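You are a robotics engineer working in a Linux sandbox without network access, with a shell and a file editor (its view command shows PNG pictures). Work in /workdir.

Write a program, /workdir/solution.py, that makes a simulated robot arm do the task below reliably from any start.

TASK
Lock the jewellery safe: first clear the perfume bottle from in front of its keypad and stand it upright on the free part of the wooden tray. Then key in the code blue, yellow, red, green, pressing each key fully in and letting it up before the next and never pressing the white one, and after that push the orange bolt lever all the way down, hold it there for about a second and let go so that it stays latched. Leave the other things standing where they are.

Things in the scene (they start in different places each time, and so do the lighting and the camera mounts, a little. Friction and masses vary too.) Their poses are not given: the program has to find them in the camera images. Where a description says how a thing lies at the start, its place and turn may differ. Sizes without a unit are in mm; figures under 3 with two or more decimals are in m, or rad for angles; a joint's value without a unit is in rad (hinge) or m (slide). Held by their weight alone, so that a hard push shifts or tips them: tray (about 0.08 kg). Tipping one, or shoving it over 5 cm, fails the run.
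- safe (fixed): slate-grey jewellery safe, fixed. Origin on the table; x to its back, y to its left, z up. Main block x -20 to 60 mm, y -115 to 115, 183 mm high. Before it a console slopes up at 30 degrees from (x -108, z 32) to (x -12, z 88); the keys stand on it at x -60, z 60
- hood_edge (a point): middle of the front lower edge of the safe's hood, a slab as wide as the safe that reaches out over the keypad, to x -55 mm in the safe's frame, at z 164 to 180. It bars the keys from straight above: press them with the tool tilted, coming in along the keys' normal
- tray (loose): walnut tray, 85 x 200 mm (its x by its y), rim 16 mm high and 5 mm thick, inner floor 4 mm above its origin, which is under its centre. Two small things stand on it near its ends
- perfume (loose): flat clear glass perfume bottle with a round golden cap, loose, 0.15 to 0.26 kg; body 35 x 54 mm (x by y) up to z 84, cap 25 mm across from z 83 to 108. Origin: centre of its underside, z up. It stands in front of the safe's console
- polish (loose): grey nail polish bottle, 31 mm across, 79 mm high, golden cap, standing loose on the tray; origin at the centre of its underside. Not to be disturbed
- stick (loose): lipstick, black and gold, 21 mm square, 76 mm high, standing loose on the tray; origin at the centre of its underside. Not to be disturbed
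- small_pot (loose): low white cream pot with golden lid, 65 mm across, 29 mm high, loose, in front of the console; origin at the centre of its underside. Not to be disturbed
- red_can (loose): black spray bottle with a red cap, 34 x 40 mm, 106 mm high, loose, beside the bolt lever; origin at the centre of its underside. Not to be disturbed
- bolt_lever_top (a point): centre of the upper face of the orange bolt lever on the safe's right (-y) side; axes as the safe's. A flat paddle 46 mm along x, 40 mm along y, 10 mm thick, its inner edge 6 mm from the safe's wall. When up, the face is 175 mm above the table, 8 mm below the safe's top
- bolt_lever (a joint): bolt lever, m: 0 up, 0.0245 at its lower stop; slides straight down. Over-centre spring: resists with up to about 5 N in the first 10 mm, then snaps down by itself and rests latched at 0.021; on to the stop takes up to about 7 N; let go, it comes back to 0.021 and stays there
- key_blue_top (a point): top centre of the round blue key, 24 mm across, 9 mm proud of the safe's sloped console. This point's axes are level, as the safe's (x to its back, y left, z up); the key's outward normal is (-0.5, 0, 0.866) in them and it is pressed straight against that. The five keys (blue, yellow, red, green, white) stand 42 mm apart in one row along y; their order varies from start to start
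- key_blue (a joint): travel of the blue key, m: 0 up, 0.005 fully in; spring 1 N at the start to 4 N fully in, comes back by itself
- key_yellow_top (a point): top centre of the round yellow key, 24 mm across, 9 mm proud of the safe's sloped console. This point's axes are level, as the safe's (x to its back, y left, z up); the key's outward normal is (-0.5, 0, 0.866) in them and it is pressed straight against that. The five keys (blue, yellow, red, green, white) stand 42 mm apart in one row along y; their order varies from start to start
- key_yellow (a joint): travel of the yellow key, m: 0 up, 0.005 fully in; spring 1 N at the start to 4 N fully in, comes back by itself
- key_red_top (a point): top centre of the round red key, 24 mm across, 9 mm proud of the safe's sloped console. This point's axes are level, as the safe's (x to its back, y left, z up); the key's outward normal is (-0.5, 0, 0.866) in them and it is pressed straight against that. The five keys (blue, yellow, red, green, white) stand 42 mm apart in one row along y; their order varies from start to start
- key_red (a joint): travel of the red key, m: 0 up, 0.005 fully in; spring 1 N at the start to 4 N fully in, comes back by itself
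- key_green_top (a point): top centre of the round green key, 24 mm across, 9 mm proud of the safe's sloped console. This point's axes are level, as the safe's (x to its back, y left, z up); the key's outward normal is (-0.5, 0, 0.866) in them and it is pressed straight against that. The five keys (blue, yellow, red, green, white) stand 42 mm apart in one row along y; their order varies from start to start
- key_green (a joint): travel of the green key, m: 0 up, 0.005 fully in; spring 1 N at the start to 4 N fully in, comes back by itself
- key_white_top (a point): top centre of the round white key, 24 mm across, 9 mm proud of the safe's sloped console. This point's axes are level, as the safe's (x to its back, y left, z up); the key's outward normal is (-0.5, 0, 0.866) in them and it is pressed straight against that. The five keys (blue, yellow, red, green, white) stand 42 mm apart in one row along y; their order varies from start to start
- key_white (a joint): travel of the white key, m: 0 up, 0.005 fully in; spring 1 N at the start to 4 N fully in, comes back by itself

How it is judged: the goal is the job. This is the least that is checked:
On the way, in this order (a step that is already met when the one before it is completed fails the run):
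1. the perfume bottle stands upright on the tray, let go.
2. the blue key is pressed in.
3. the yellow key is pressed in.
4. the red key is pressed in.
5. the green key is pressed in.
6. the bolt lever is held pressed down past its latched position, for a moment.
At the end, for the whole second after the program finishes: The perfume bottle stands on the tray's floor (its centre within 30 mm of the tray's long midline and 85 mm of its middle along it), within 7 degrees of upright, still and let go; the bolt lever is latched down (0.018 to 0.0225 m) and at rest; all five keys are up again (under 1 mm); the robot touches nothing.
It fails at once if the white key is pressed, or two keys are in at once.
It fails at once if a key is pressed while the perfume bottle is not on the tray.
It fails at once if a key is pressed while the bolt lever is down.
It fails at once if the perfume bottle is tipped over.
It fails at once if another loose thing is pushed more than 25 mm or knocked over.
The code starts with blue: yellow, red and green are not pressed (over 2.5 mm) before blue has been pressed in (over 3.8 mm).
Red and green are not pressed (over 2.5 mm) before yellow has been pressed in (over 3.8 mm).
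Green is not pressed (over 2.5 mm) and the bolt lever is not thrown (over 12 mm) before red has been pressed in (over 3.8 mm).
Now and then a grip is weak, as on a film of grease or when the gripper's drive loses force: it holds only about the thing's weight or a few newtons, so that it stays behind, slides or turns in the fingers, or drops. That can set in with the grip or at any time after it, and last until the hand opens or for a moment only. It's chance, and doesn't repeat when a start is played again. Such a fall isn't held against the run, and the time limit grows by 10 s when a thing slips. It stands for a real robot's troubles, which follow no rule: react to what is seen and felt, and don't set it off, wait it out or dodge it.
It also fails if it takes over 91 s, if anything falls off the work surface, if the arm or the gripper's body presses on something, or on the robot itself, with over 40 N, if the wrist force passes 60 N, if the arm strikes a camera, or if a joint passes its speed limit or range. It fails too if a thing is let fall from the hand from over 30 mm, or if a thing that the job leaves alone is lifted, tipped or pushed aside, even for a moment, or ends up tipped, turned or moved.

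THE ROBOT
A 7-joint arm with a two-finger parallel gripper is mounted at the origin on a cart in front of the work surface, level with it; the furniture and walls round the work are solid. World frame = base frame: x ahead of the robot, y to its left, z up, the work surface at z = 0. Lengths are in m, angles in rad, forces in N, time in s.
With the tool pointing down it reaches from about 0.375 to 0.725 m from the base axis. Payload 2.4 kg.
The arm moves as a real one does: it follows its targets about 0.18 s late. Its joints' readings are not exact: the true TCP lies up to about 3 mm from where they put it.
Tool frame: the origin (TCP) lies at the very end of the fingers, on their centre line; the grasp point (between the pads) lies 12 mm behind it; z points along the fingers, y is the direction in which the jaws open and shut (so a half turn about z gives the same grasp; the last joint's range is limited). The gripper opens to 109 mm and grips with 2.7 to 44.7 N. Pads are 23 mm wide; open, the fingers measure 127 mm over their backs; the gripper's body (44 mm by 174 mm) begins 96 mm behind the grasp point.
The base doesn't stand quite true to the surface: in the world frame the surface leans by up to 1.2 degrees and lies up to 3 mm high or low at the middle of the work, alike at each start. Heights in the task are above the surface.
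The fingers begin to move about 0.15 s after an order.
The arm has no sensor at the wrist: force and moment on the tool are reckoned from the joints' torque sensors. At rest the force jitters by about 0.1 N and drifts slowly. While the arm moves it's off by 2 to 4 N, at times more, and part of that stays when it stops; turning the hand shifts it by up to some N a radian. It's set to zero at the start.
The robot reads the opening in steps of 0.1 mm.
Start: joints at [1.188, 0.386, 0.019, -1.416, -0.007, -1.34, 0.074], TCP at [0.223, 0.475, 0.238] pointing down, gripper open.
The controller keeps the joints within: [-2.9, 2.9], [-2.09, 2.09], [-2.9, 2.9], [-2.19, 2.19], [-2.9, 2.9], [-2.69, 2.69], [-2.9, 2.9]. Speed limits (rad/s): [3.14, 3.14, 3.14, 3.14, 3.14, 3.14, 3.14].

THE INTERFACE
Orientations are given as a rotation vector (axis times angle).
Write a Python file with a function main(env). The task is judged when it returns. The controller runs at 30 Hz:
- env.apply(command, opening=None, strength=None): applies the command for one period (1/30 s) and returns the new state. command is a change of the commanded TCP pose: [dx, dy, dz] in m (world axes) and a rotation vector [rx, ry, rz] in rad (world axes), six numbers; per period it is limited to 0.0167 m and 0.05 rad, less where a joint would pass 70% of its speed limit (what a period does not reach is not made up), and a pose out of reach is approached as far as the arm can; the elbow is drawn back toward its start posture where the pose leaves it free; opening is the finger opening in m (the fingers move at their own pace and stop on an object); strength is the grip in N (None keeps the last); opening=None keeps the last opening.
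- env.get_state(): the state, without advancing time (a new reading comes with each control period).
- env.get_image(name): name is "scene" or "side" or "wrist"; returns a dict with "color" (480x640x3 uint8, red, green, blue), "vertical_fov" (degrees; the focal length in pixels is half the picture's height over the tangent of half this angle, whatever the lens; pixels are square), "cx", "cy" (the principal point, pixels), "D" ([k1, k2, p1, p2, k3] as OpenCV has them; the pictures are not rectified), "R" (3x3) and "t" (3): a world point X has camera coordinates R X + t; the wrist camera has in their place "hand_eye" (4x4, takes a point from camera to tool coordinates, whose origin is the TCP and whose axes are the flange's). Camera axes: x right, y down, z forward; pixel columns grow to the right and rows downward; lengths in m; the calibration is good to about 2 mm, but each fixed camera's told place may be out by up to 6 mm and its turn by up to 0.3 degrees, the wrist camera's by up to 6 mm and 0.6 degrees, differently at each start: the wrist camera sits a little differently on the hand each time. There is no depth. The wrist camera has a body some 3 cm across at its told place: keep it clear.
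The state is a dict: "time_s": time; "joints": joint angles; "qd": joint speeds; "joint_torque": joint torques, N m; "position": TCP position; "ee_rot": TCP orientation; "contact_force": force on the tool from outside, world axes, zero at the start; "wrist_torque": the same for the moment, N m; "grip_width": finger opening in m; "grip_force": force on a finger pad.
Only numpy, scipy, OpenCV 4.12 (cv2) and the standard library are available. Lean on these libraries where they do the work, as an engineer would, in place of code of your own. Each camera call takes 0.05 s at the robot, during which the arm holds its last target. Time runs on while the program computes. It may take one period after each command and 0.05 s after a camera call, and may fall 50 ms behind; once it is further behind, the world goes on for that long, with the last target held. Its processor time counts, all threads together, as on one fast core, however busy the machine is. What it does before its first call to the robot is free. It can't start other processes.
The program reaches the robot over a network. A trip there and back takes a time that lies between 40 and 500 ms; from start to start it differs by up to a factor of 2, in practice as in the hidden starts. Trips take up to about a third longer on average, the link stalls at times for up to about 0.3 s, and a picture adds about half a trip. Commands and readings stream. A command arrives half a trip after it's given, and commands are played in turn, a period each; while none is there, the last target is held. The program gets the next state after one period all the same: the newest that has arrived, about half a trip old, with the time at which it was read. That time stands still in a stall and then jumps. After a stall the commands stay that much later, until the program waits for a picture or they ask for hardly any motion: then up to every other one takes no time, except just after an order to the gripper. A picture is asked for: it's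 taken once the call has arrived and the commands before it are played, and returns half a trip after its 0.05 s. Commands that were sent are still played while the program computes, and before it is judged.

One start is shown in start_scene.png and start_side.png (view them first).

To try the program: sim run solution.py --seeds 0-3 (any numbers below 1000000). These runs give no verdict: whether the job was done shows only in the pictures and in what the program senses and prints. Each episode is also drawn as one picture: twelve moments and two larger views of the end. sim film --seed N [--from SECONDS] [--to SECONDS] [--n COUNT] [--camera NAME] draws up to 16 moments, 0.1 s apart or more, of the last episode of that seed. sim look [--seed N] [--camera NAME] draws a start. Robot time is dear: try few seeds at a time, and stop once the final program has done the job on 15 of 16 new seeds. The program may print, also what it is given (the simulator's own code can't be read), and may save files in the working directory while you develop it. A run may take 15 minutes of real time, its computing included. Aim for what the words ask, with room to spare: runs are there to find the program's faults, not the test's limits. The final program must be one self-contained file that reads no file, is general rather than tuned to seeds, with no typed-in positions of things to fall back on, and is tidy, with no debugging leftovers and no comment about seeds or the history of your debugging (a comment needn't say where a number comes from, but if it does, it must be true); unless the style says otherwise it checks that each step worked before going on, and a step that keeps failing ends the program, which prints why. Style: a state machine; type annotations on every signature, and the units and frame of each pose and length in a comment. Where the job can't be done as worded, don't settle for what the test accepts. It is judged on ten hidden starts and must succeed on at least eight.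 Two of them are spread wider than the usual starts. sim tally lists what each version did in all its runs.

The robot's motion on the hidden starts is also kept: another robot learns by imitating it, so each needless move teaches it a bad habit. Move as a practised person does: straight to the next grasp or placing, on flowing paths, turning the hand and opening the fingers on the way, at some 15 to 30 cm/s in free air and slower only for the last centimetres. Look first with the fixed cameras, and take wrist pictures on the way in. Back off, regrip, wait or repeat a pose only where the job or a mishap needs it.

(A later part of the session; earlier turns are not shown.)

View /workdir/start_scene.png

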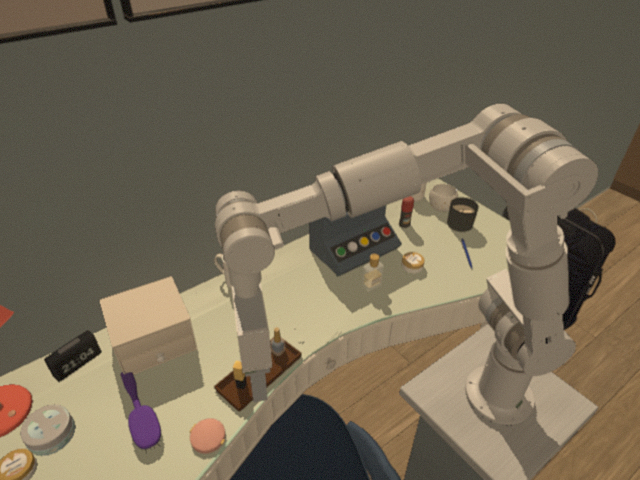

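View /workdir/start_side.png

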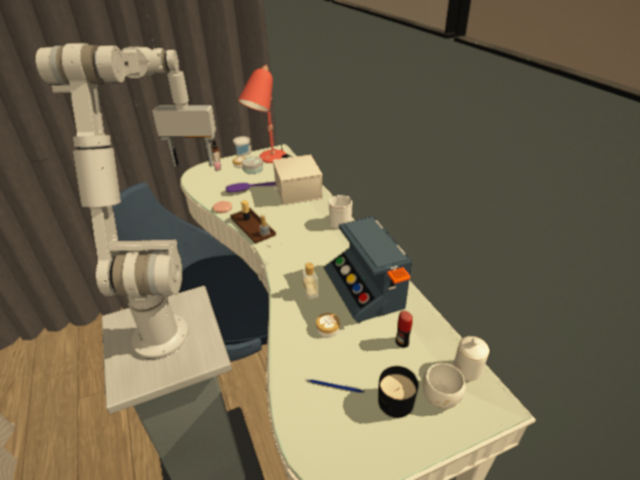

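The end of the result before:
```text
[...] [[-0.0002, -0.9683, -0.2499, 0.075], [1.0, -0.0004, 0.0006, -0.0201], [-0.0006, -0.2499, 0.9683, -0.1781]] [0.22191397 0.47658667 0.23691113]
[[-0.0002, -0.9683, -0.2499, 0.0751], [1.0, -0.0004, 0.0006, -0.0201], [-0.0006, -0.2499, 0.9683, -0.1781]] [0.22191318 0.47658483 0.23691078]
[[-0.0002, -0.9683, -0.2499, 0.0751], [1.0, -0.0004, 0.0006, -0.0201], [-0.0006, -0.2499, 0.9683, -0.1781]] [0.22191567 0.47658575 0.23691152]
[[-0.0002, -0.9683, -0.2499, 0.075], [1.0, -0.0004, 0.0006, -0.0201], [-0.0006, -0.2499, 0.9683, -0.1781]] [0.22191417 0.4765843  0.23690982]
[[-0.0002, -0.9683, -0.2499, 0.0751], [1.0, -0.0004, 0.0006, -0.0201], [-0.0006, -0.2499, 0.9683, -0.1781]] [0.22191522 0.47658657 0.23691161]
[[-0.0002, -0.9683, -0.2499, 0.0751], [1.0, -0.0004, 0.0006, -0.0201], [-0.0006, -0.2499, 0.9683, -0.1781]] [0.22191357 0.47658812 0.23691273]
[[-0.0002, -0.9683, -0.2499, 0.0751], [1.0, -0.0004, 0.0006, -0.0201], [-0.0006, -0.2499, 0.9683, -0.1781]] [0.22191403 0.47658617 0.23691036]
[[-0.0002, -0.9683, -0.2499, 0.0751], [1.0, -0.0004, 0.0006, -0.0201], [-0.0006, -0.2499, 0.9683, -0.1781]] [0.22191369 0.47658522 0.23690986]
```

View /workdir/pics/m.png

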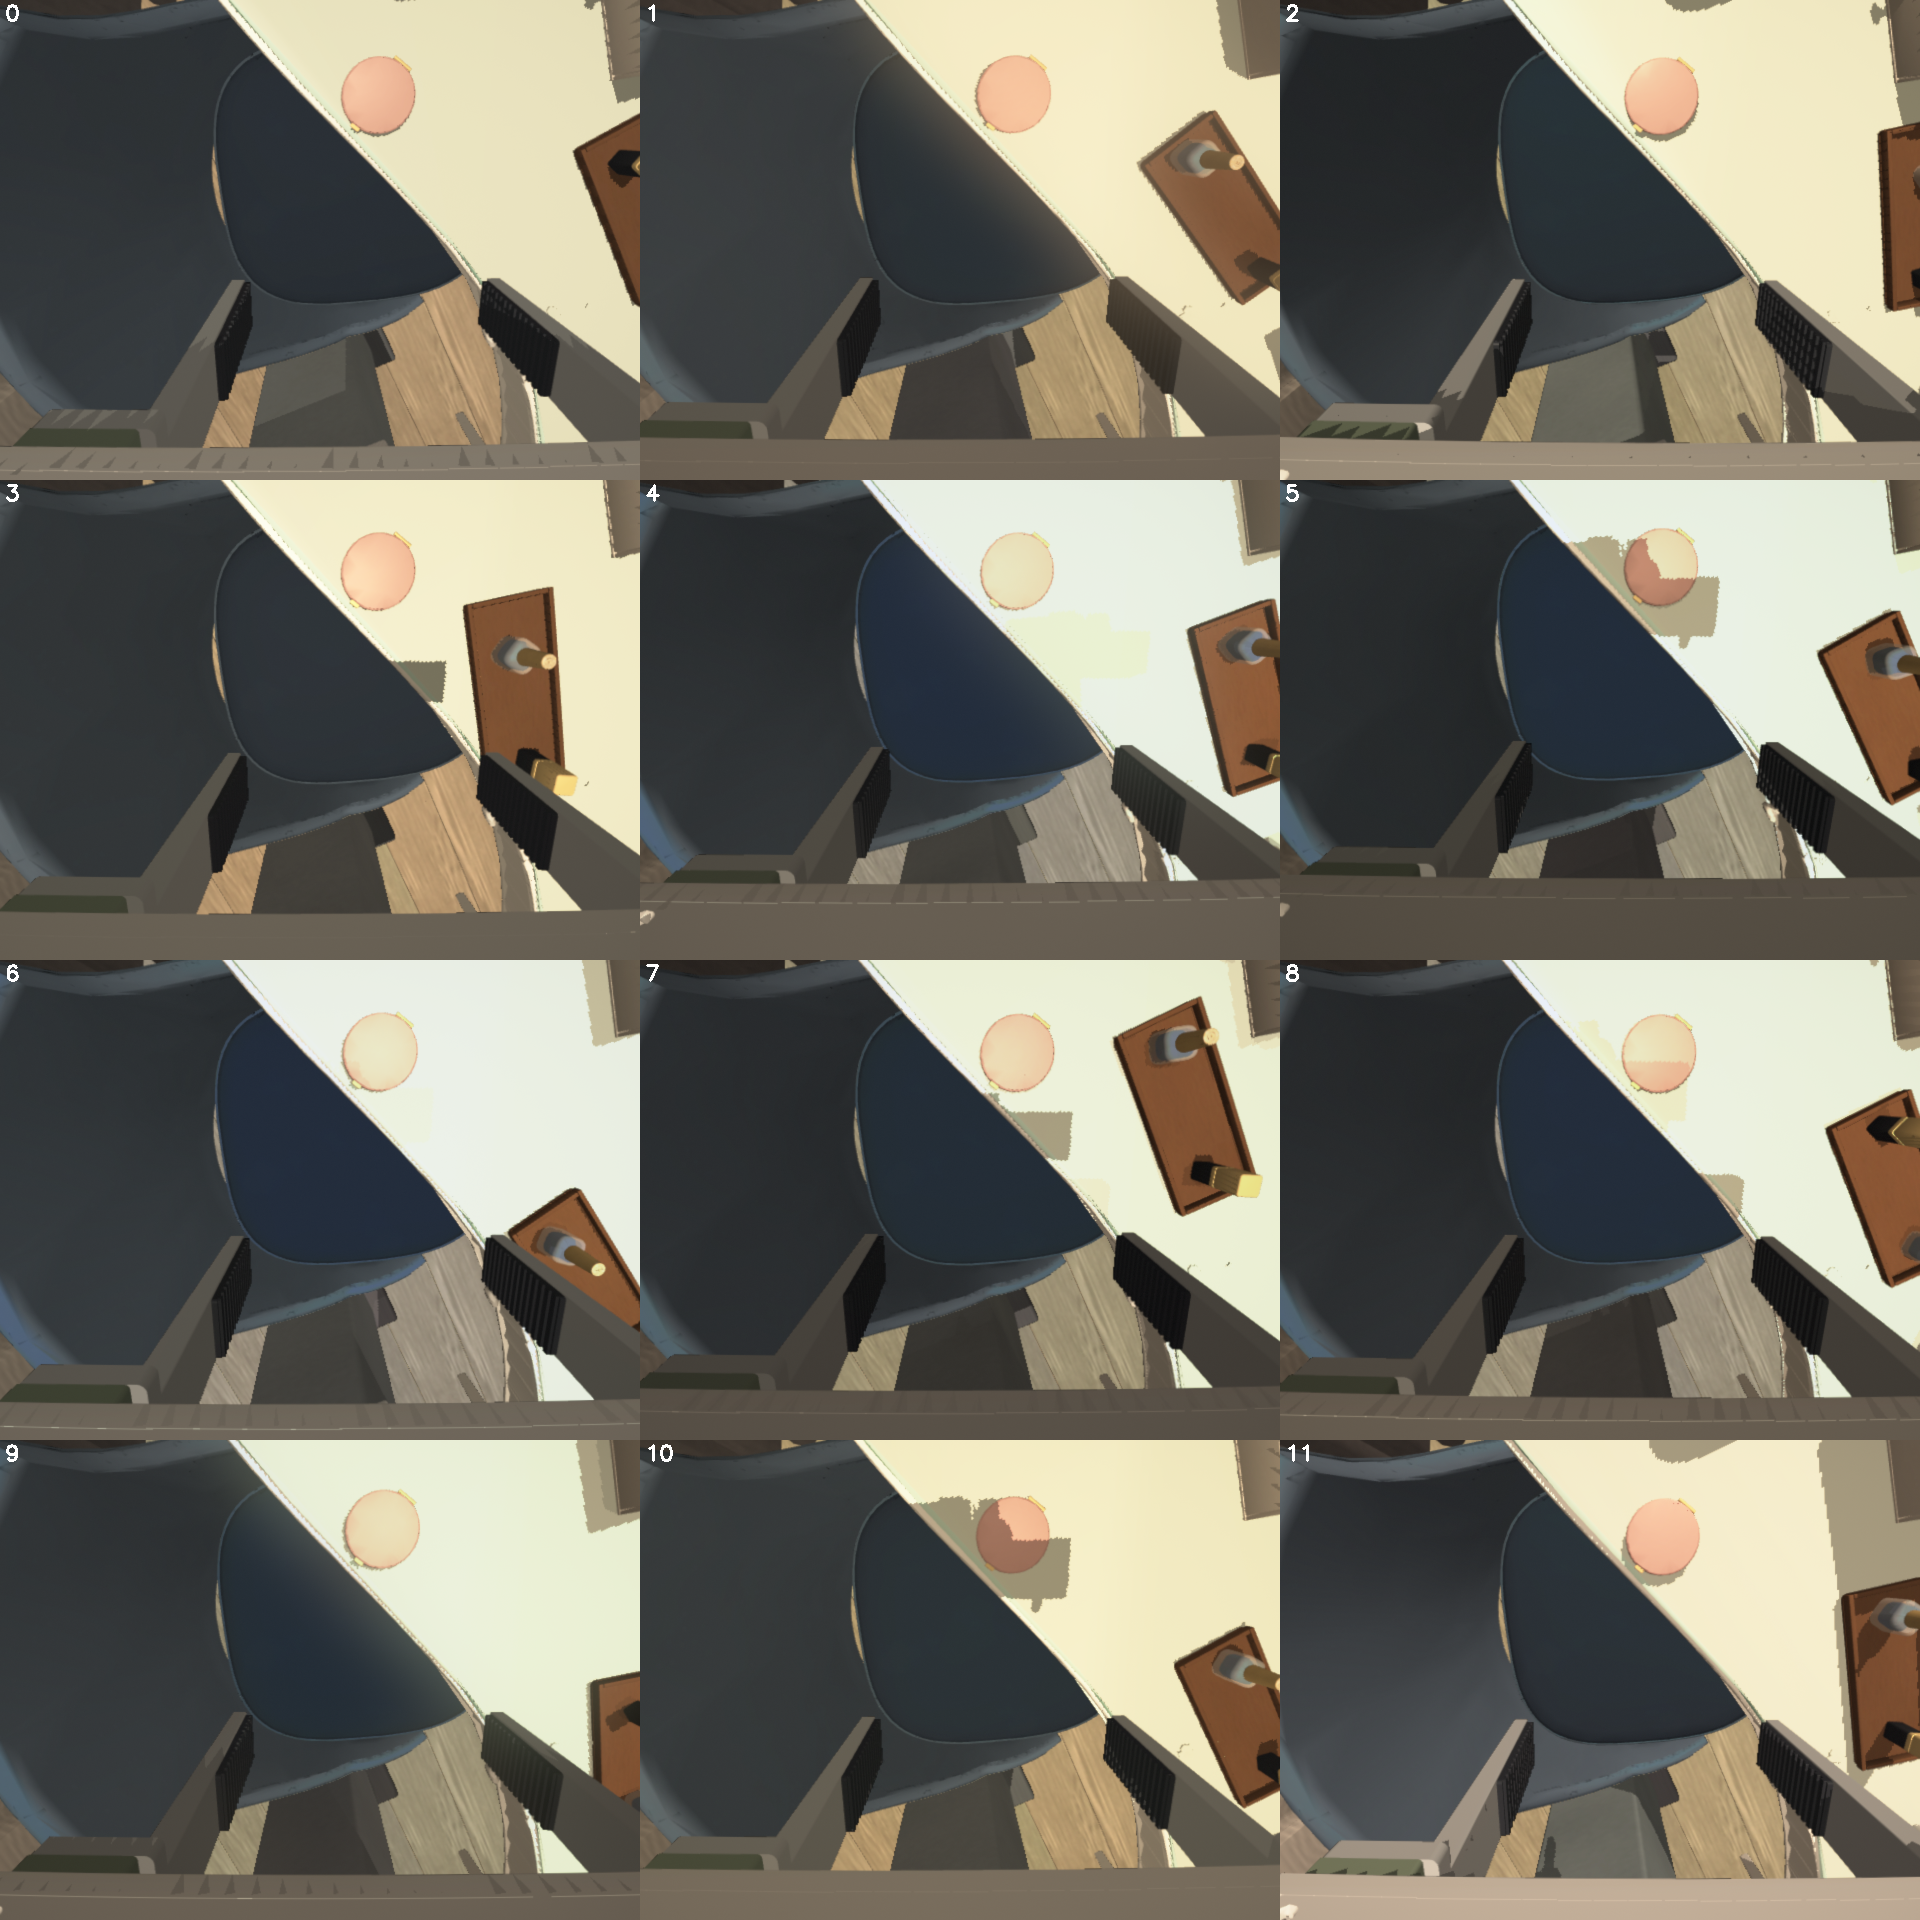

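```bash
cd /workdir; cat > dev/p0.py <<'E'
import cv2, numpy as np, itertools
from scipy.spatial.transform import Rotation as Rot
from scipy.optimize import least_squares
class View:
    def __init__(s,im,state=None):
        s.rgb=im['color']; s.hsv=cv2.cvtColor(s.rgb,cv2.COLOR_RGB2HSV)
        f=240/np.tan(np.radians(im['vertical_fov'])/2); s.f=f
        s.K=np.array([[f,0,im['cx']],[0,f,im['cy']],[0,0,1]]); s.D=np.array(im['D'],float)
        if 'R' in im: s.R=np.array(im['R']); s.c=-s.R.T@np.array(im['t'])
        else:
            H=np.array(im['hand_eye']); Rt=Rot.from_rotvec(state['ee_rot']).as_matrix()
            s.R=(Rt@H[:3,:3]).T; s.c=state['position']+Rt@H[:3,3]
    def project(s,P):
        P=np.asarray(P,float); q=(P-s.c)@s.R.T
        xy=q[...,:2]/q[...,2:]; r2=(xy**2).sum(-1,keepdims=True)
        return xy*(1+s.D[0]*r2)*s.f+s.K[:2,2]
    def rays(s,px):
        u=cv2.undistortPoints(np.asarray(px,float).reshape(-1,1,2),s.K,s.D).reshape(-1,2)
        return np.c_[u,np.ones(len(u))]@s.R
    def lift(s,px,z):
        d=s.rays(px); return s.c+d*((z-s.c[2])/d[:,2])[:,None]
    def ortho(s,o,yaw,z,hx,hy,res):
        gx,gy=np.meshgrid(np.arange(hx,-hx,-res),np.arange(hy,-hy,-res),indexing='ij')
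        c,sn=np.cos(yaw),np.sin(yaw)
        P=np.stack([o[0]+c*gx-sn*gy,o[1]+sn*gx+c*gy,0*gx+z],-1)
        return cv2.remap(s.rgb,s.project(P).astype(np.float32),None,cv2.INTER_LINEAR)
HUE=dict(blue=(100,125,110,60),green=(50,85,90,50),red=(172,6,130,60),yellow=(19,36,150,80),orange=(6,18,170,130))
def mask(v,n):
    a,b,sm,vm=HUE[n];h,s,val=cv2.split(v.hsv)
    hm=(h>=a)&(h<=b) if a<b else (h>=a)|(h<=b)
    return (hm&(s>=sm)&(val>=vm)).astype(np.uint8)
def blobs(m,lo,hi):
    n,l,st,c=cv2.connectedComponentsWithStats(m)
    k=[i for i in range(1,n) if lo<=st[i,4]<=hi]
    return c[k],st[k,4]
def rz(a): return np.array([[np.cos(a),-np.sin(a),0],[np.sin(a),np.cos(a),0],[0,0,1]])
def row(v):
    P={n:v.lift(blobs(mask(v,n),10,200)[0],.068) if len(blobs(mask(v,n),10,200)[0]) else np.zeros((0,3)) for n in('blue','green','red','yellow')}
    best=(9,None)
    for b in P['blue']:
        for g in P['green']:
            d=np.linalg.norm(g-b);k=round(d/.042)
            if not 1<=k<=4 or abs(d-k*.042)>.012: continue
            u=(g-b)/d
            if u[1]<0:u=-u
            pts={'blue':b,'green':g};e=abs(d-k*.042)
            for n in('red','yellow'):
                if not len(P[n]): e=9;break
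                sl=np.round((P[n]-b)@u/.042).clip(-4,4); er=np.linalg.norm(P[n]-b-sl[:,None]*.042*u,axis=1); pts[n]=P[n][er.argmin()];e+=er.min()
            if e<best[0]:best=(e,pts,u)
    return best
if __name__=='__main__':
    import pickle
    np.set_printoptions(precision=3,suppress=True,linewidth=200)
    ims=[]
    for sd in range(20):
        d=pickle.load(open(f'data/start_{sd}.pkl','rb')); sc,si=View(d['scene']),View(d['side'])
        e,pts,u=row(sc); r2=row(si)
        yaw=np.arctan2(u[1],u[0])-np.pi/2
        c,a=blobs(mask(si,'orange'),60,600); L=si.lift(c,.175); m=np.mean(list(pts.values()),0); L=L[np.linalg.norm(L-m,axis=1).argmin()]
        loc={n:(p-L)@rz(yaw) for n,p in pts.items()}
        print(sd,round(e,4),round(r2[0],4),'yaw',round(np.degrees(yaw)),'L',L,round(np.hypot(*L[:2]),3),np.mean([l[0] for l in loc.values()]).round(4),np.array([l[1] for l in loc.values()]), np.mean([r2[1][n]-pts[n] for n in pts],0) if r2[0]<.02 else None)
        o=L+rz(yaw)@[-.08,.141,0]
        ims.append(np.vstack([v.ortho(o,yaw,.108,.2,.2,.001) for v in (sc,si)]))
    print(sc.c,si.c)
    cv2.imwrite('pics/m.png',np.vstack([np.hstack(ims[i*5:i*5+5]) for i in range(2)])[:,:,::-1])
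E
python3 dev/p0.py
```

View /workdir/pics/m.png

```text
0 0.0027 0.0041 yaw -19 L [ 0.568 -0.139  0.175] 0.585 -0.0756 [0.193 0.067 0.234 0.151] [ 0.005 -0.007  0.   ]
1 0.0032 0.0034 yaw 3 L [ 0.595 -0.076  0.175] 0.6 -0.0691 [0.121 0.245 0.163 0.204] [ 0.003 -0.019 -0.   ]
2 0.0048 0.0015 yaw -9 L [ 0.616 -0.128  0.175] 0.629 -0.0798 [0.11  0.07  0.193 0.152] [ 0.012 -0.008  0.   ]
3 0.0018 0.0061 yaw 16 L [ 0.626 -0.186  0.175] 0.653 -0.0592 [0.068 0.193 0.151 0.235] [-0.003 -0.009 -0.   ]
4 0.0021 0.001 yaw -11 L [ 0.57  -0.082  0.175] 0.575 -0.0662 [0.242 0.157 0.115 0.199] [-0.002 -0.011 -0.   ]
5 0.0015 0.002 yaw 4 L [0.402 0.097 0.175] 0.413 0.1283 [-0.067  0.058 -0.025  0.017] [-0.006  0.     0.   ]
6 0.0025 0.0019 yaw 13 L [ 0.659 -0.219  0.175] 0.694 -0.0626 [0.229 0.103 0.062 0.145] [-0.002 -0.001 -0.   ]
7 0.0043 0.0052 yaw 0 L [ 0.639 -0.076  0.175] 0.643 -0.0747 [0.233 0.15  0.108 0.067] [ 0.005 -0.006 -0.   ]
8 0.0009 0.0026 yaw -12 L [ 0.579 -0.135  0.175] 0.594 -0.0608 [0.073 0.199 0.241 0.115] [-0.009 -0.01   0.   ]
9 0.0036 0.0029 yaw -10 L [ 0.577 -0.171  0.175] 0.602 -0.0701 [0.195 0.071 0.111 0.237] [-0.001 -0.009 -0.   ]
10 0.0025 0.0021 yaw -1 L [ 0.615 -0.141  0.175] 0.631 -0.0652 [0.144 0.061 0.185 0.228] [-0.001  0.002  0.   ]
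11 0.0016 0.0045 yaw -19 L [ 0.573 -0.082  0.175] 0.579 -0.0771 [0.101 0.06  0.143 0.227] [ 0.01  -0.002 -0.   ]
12 0.0022 0.0049 yaw 0 L [ 0.637 -0.088  0.175] 0.643 -0.0596 [0.06  0.102 0.143 0.227] [-0.007  0.002  0.   ]
13 0.0114 0.0053 yaw 9 L [ 0.621 -0.12   0.175] 0.633 -0.0701 [0.187 0.229 0.061 0.102] [-0.001 -0.002 -0.   ]
14 0.0069 0.0022 yaw 17 L [ 0.582 -0.29   0.175] 0.65 -0.0571 [0.077 0.201 0.241 0.158] [-0.002 -0.017  0.   ]
15 0.0038 0.0068 yaw -26 L [ 0.502 -0.19   0.175] 0.537 -0.0792 [0.109 0.193 0.069 0.151] [ 0.005 -0.011  0.   ]
16 0.004 0.0029 yaw -6 L [ 0.617 -0.204  0.175] 0.649 -0.0791 [0.119 0.159 0.201 0.077] [ 0.007 -0.018  0.   ]
17 0.0025 0.0021 yaw -3 L [ 0.585 -0.217  0.175] 0.624 -0.0575 [0.078 0.245 0.161 0.203] [-0.009 -0.018  0.   ]
18 0.0031 0.0036 yaw -29 L [ 0.526 -0.177  0.175] 0.555 -0.0736 [0.226 0.059 0.142 0.184] [ 0.002  0.001 -0.   ]
19 0.0014 0.0067 yaw -4 L [ 0.621 -0.105  0.175] 0.63 -0.0743 [0.154 0.112 0.07  0.237] [ 0.007 -0.008  0.   ]
[-0.255  0.692  0.963] [ 0.11  -0.87   0.896]
```

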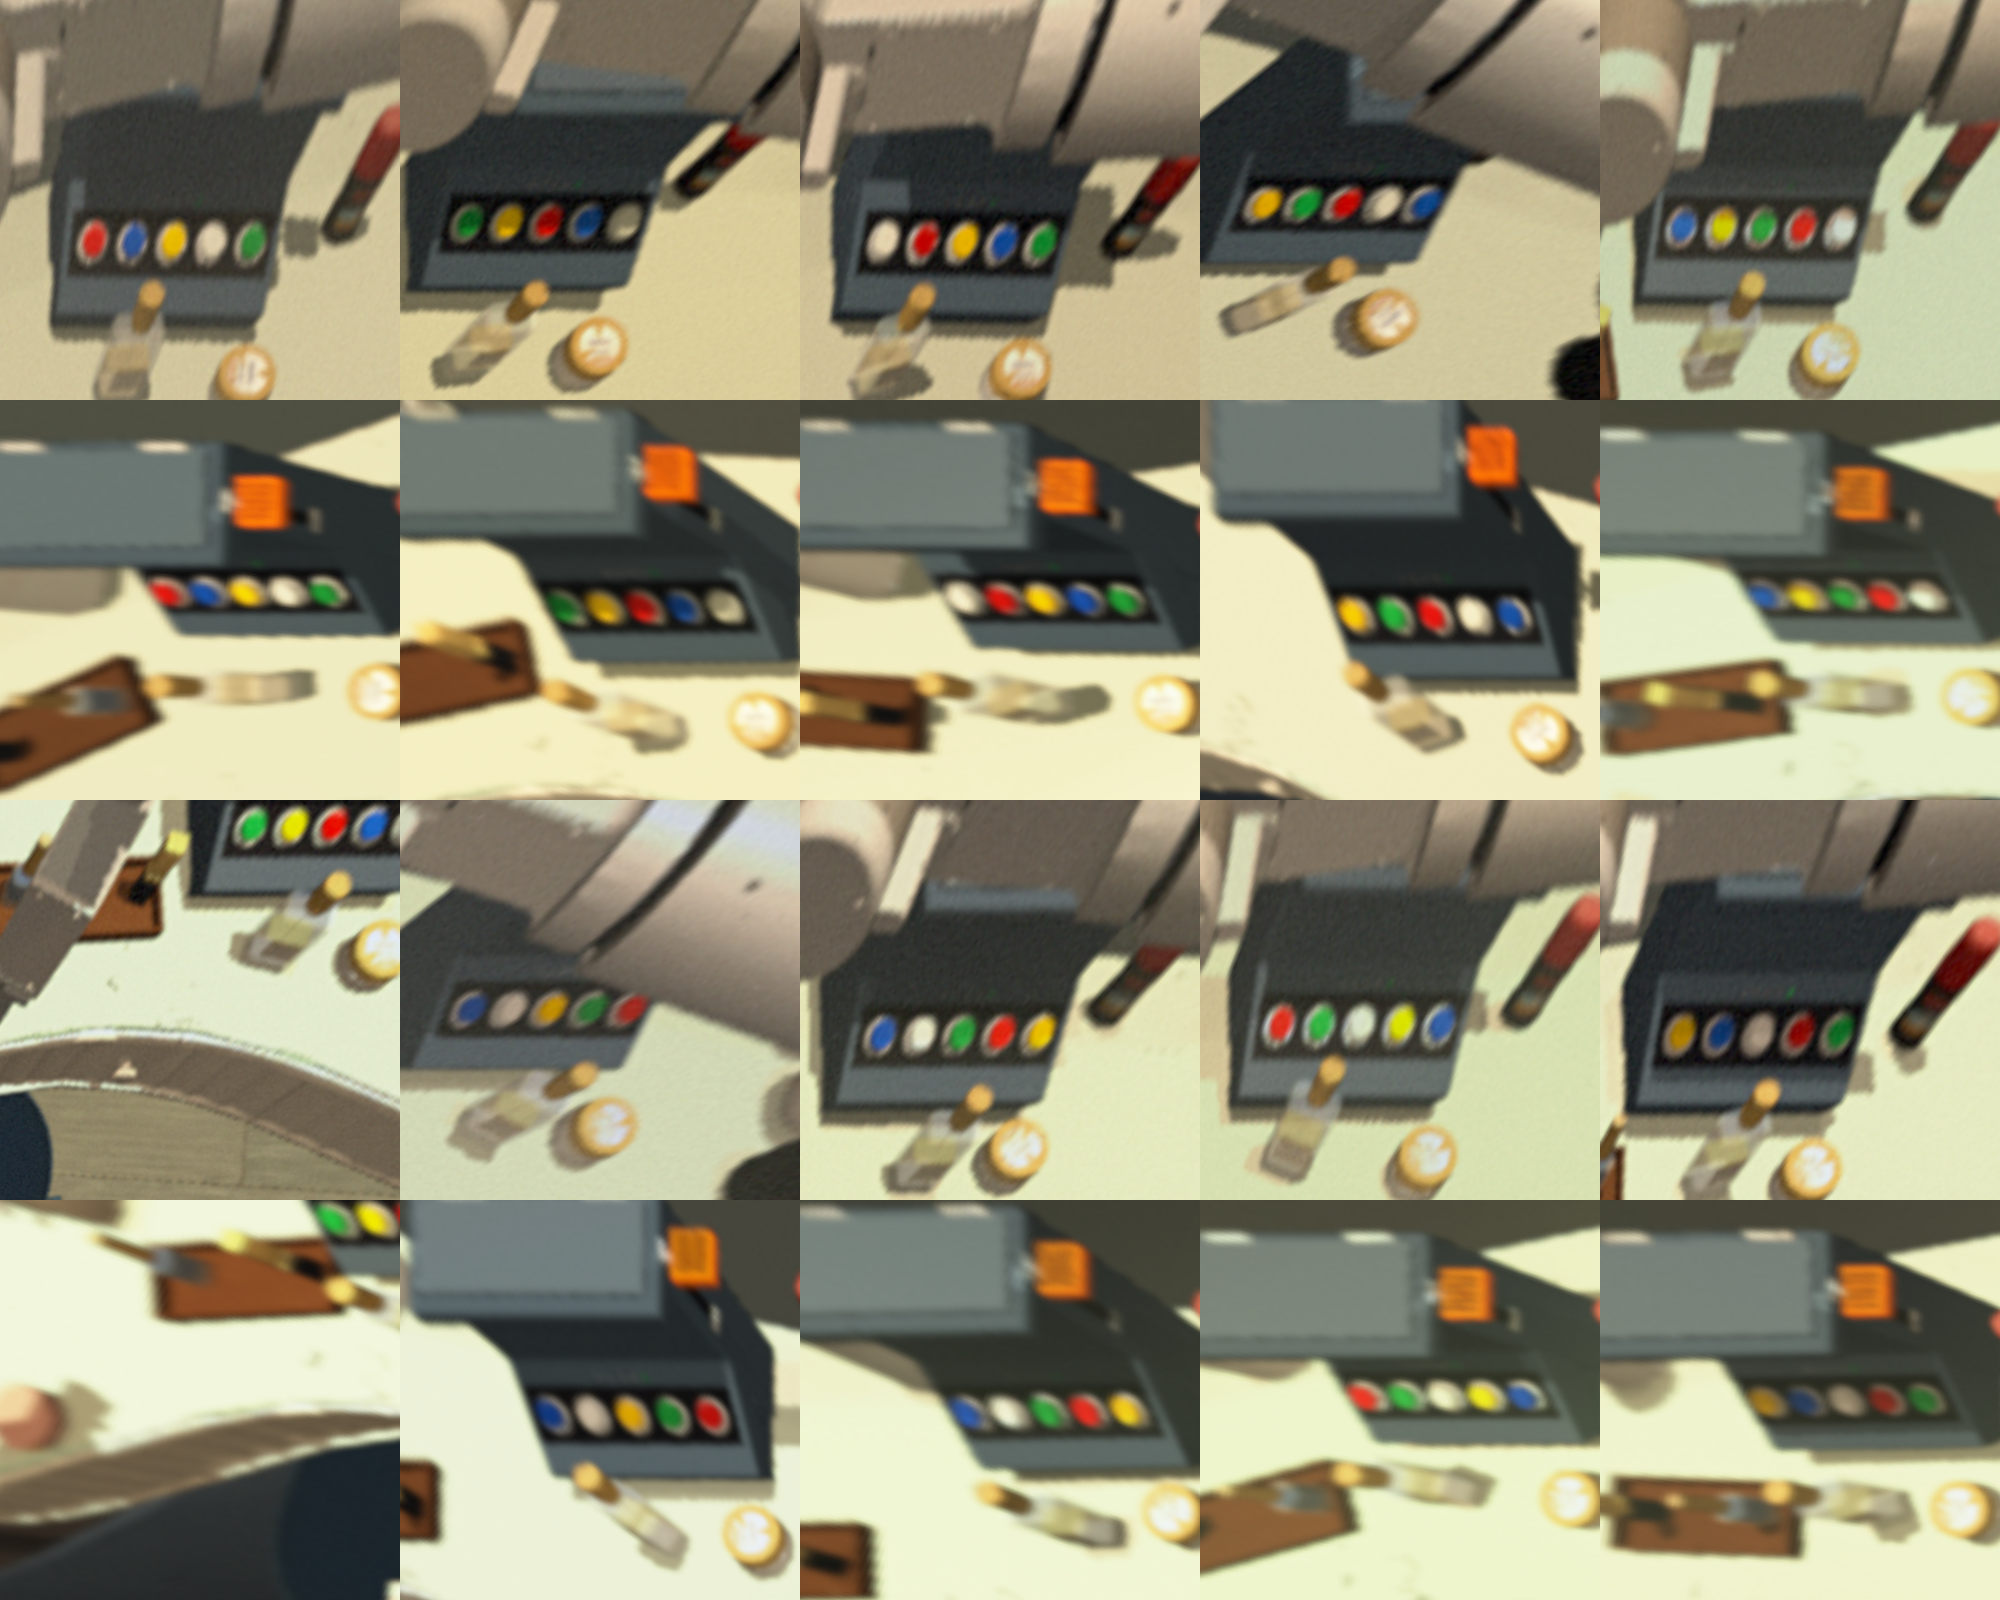

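```bash
cd /workdir; python3 - <<'E'
src=open('dev/p0.py').read().split("if __name__")[0]
src+='''
import pickle
def tool(yaw,tilt=0): return Rot.from_euler('z',yaw)*Rot.from_euler('y',-tilt)*Rot.from_euler('x',np.pi)
def main(env):
    log=[];pics={}
    st=env.get_state(); cmd=[st['position'].copy(),Rot.from_rotvec(st['ee_rot'])]
    def step(p,r,**k):
        s=env.apply(np.r_[p-cmd[0],(r*cmd[1].inv()).as_rotvec()],**k); cmd[:]=[p,r]; log.append((p,r.as_rotvec(),s)); return s
    def move(p,r,T,**k):
        p0,r0=cmd;n=int(T*30);dr=(r*r0.inv()).as_rotvec()
        for i in range(1,n+1):
            t=i/n;u=t*t*(3-2*t); step(p0+u*(p-p0),Rot.from_rotvec(u*dr)*r0,**k)
    def pic(n,cam='wrist'):
        im=env.get_image(cam); pics[n]=(im,env.get_state(),len(log))
    pic('scene','scene');pic('side','side');pic('w0')
    sc,si=View(pics['scene'][0]),View(pics['side'][0])
    e,pts,u=row(sc); yaw=np.arctan2(u[1],u[0])-np.pi/2
    c,a=blobs(mask(si,'orange'),100,600); L=si.lift(c,.175); m=np.mean(list(pts.values()),0); L=L[np.linalg.norm(L-m,axis=1).argmin()]
    O=L+rz(yaw)@[-.008,.141,-.175]; S=lambda *p:O+rz(yaw)@np.array(p)
    move(S(-.17,.14,.235),tool(yaw+.3),1.5);pic('a');move(*cmd,.6);pic('a2')
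    move(S(-.165,0,.15),tool(yaw),1.0);pic('b');move(*cmd,.6);pic('b2');pic('scene2','scene');pic('side2','side')
    move(S(-.0645-.05,0,.068+.087),tool(yaw,np.pi/6),1.0,opening=0.0);move(*cmd,.6);pic('c')
    move(S(-.13,-.05,.24),tool(yaw,np.pi/6),1.0);move(S(.01,-.05,.21),tool(yaw,np.pi/6),1.0);move(*cmd,.4);pic('d')
    f0=log[-1][2]['contact_force'][2]
    for i in range(150):
        s=step(cmd[0]-[0,0,.0004],cmd[1])
        if s['contact_force'][2]-f0>10:break
    move(*cmd,.7);move(cmd[0]+[0,0,.03],cmd[1],.5);move(*cmd,.5)
    pickle.dump((log,pics),open('/workdir/data/last.pkl','wb'))
'''
open('dev/ex.py','w').write(src)
E
for s in 0 3 6 11; do sim run dev/ex.py --seeds $s; mv data/last.pkl data/ex_$s.pkl; done
cat > dev/m3.py <<'E'
import pickle,cv2,numpy as np
rows=[]
for s in (0,3,6,11):
    log,p=pickle.load(open(f'data/ex_{s}.pkl','rb'))
    rows.append(np.hstack([p[k][0]['color'] for k in('a','b','c')]))
cv2.imwrite('pics/m.png',np.vstack(rows)[:,:,::-1])
E
python3 dev/m3.py
```

View /workdir/pics/m.png

```text
seed 0: ran (16.23 s)
  peaks (forces smoothed over 0.04 s; joint_speed as a share of its limit): {'wrist_N': 34.24, 'joint_speed': 0.3}
seed 0 drawn, picture: /workdir/pics/film_23_0.png
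1 run
seed 3: ran (16.22 s)
  peaks (forces smoothed over 0.04 s; joint_speed as a share of its limit): {'wrist_N': 36.02, 'joint_speed': 0.33}
seed 3 drawn, picture: /workdir/pics/film_24_3.png
1 run
seed 6: ran (15.75 s)
  peaks (forces smoothed over 0.04 s; joint_speed as a share of its limit): {'wrist_N': 32.34, 'joint_speed': 0.29}
seed 6 drawn, picture: /workdir/pics/film_25_6.png
1 run
seed 11: ran (15.48 s)
  peaks (forces smoothed over 0.04 s; joint_speed as a share of its limit): {'wrist_N': 26.59, 'joint_speed': 0.31}
seed 11 drawn, picture: /workdir/pics/film_26_11.png
1 run
```

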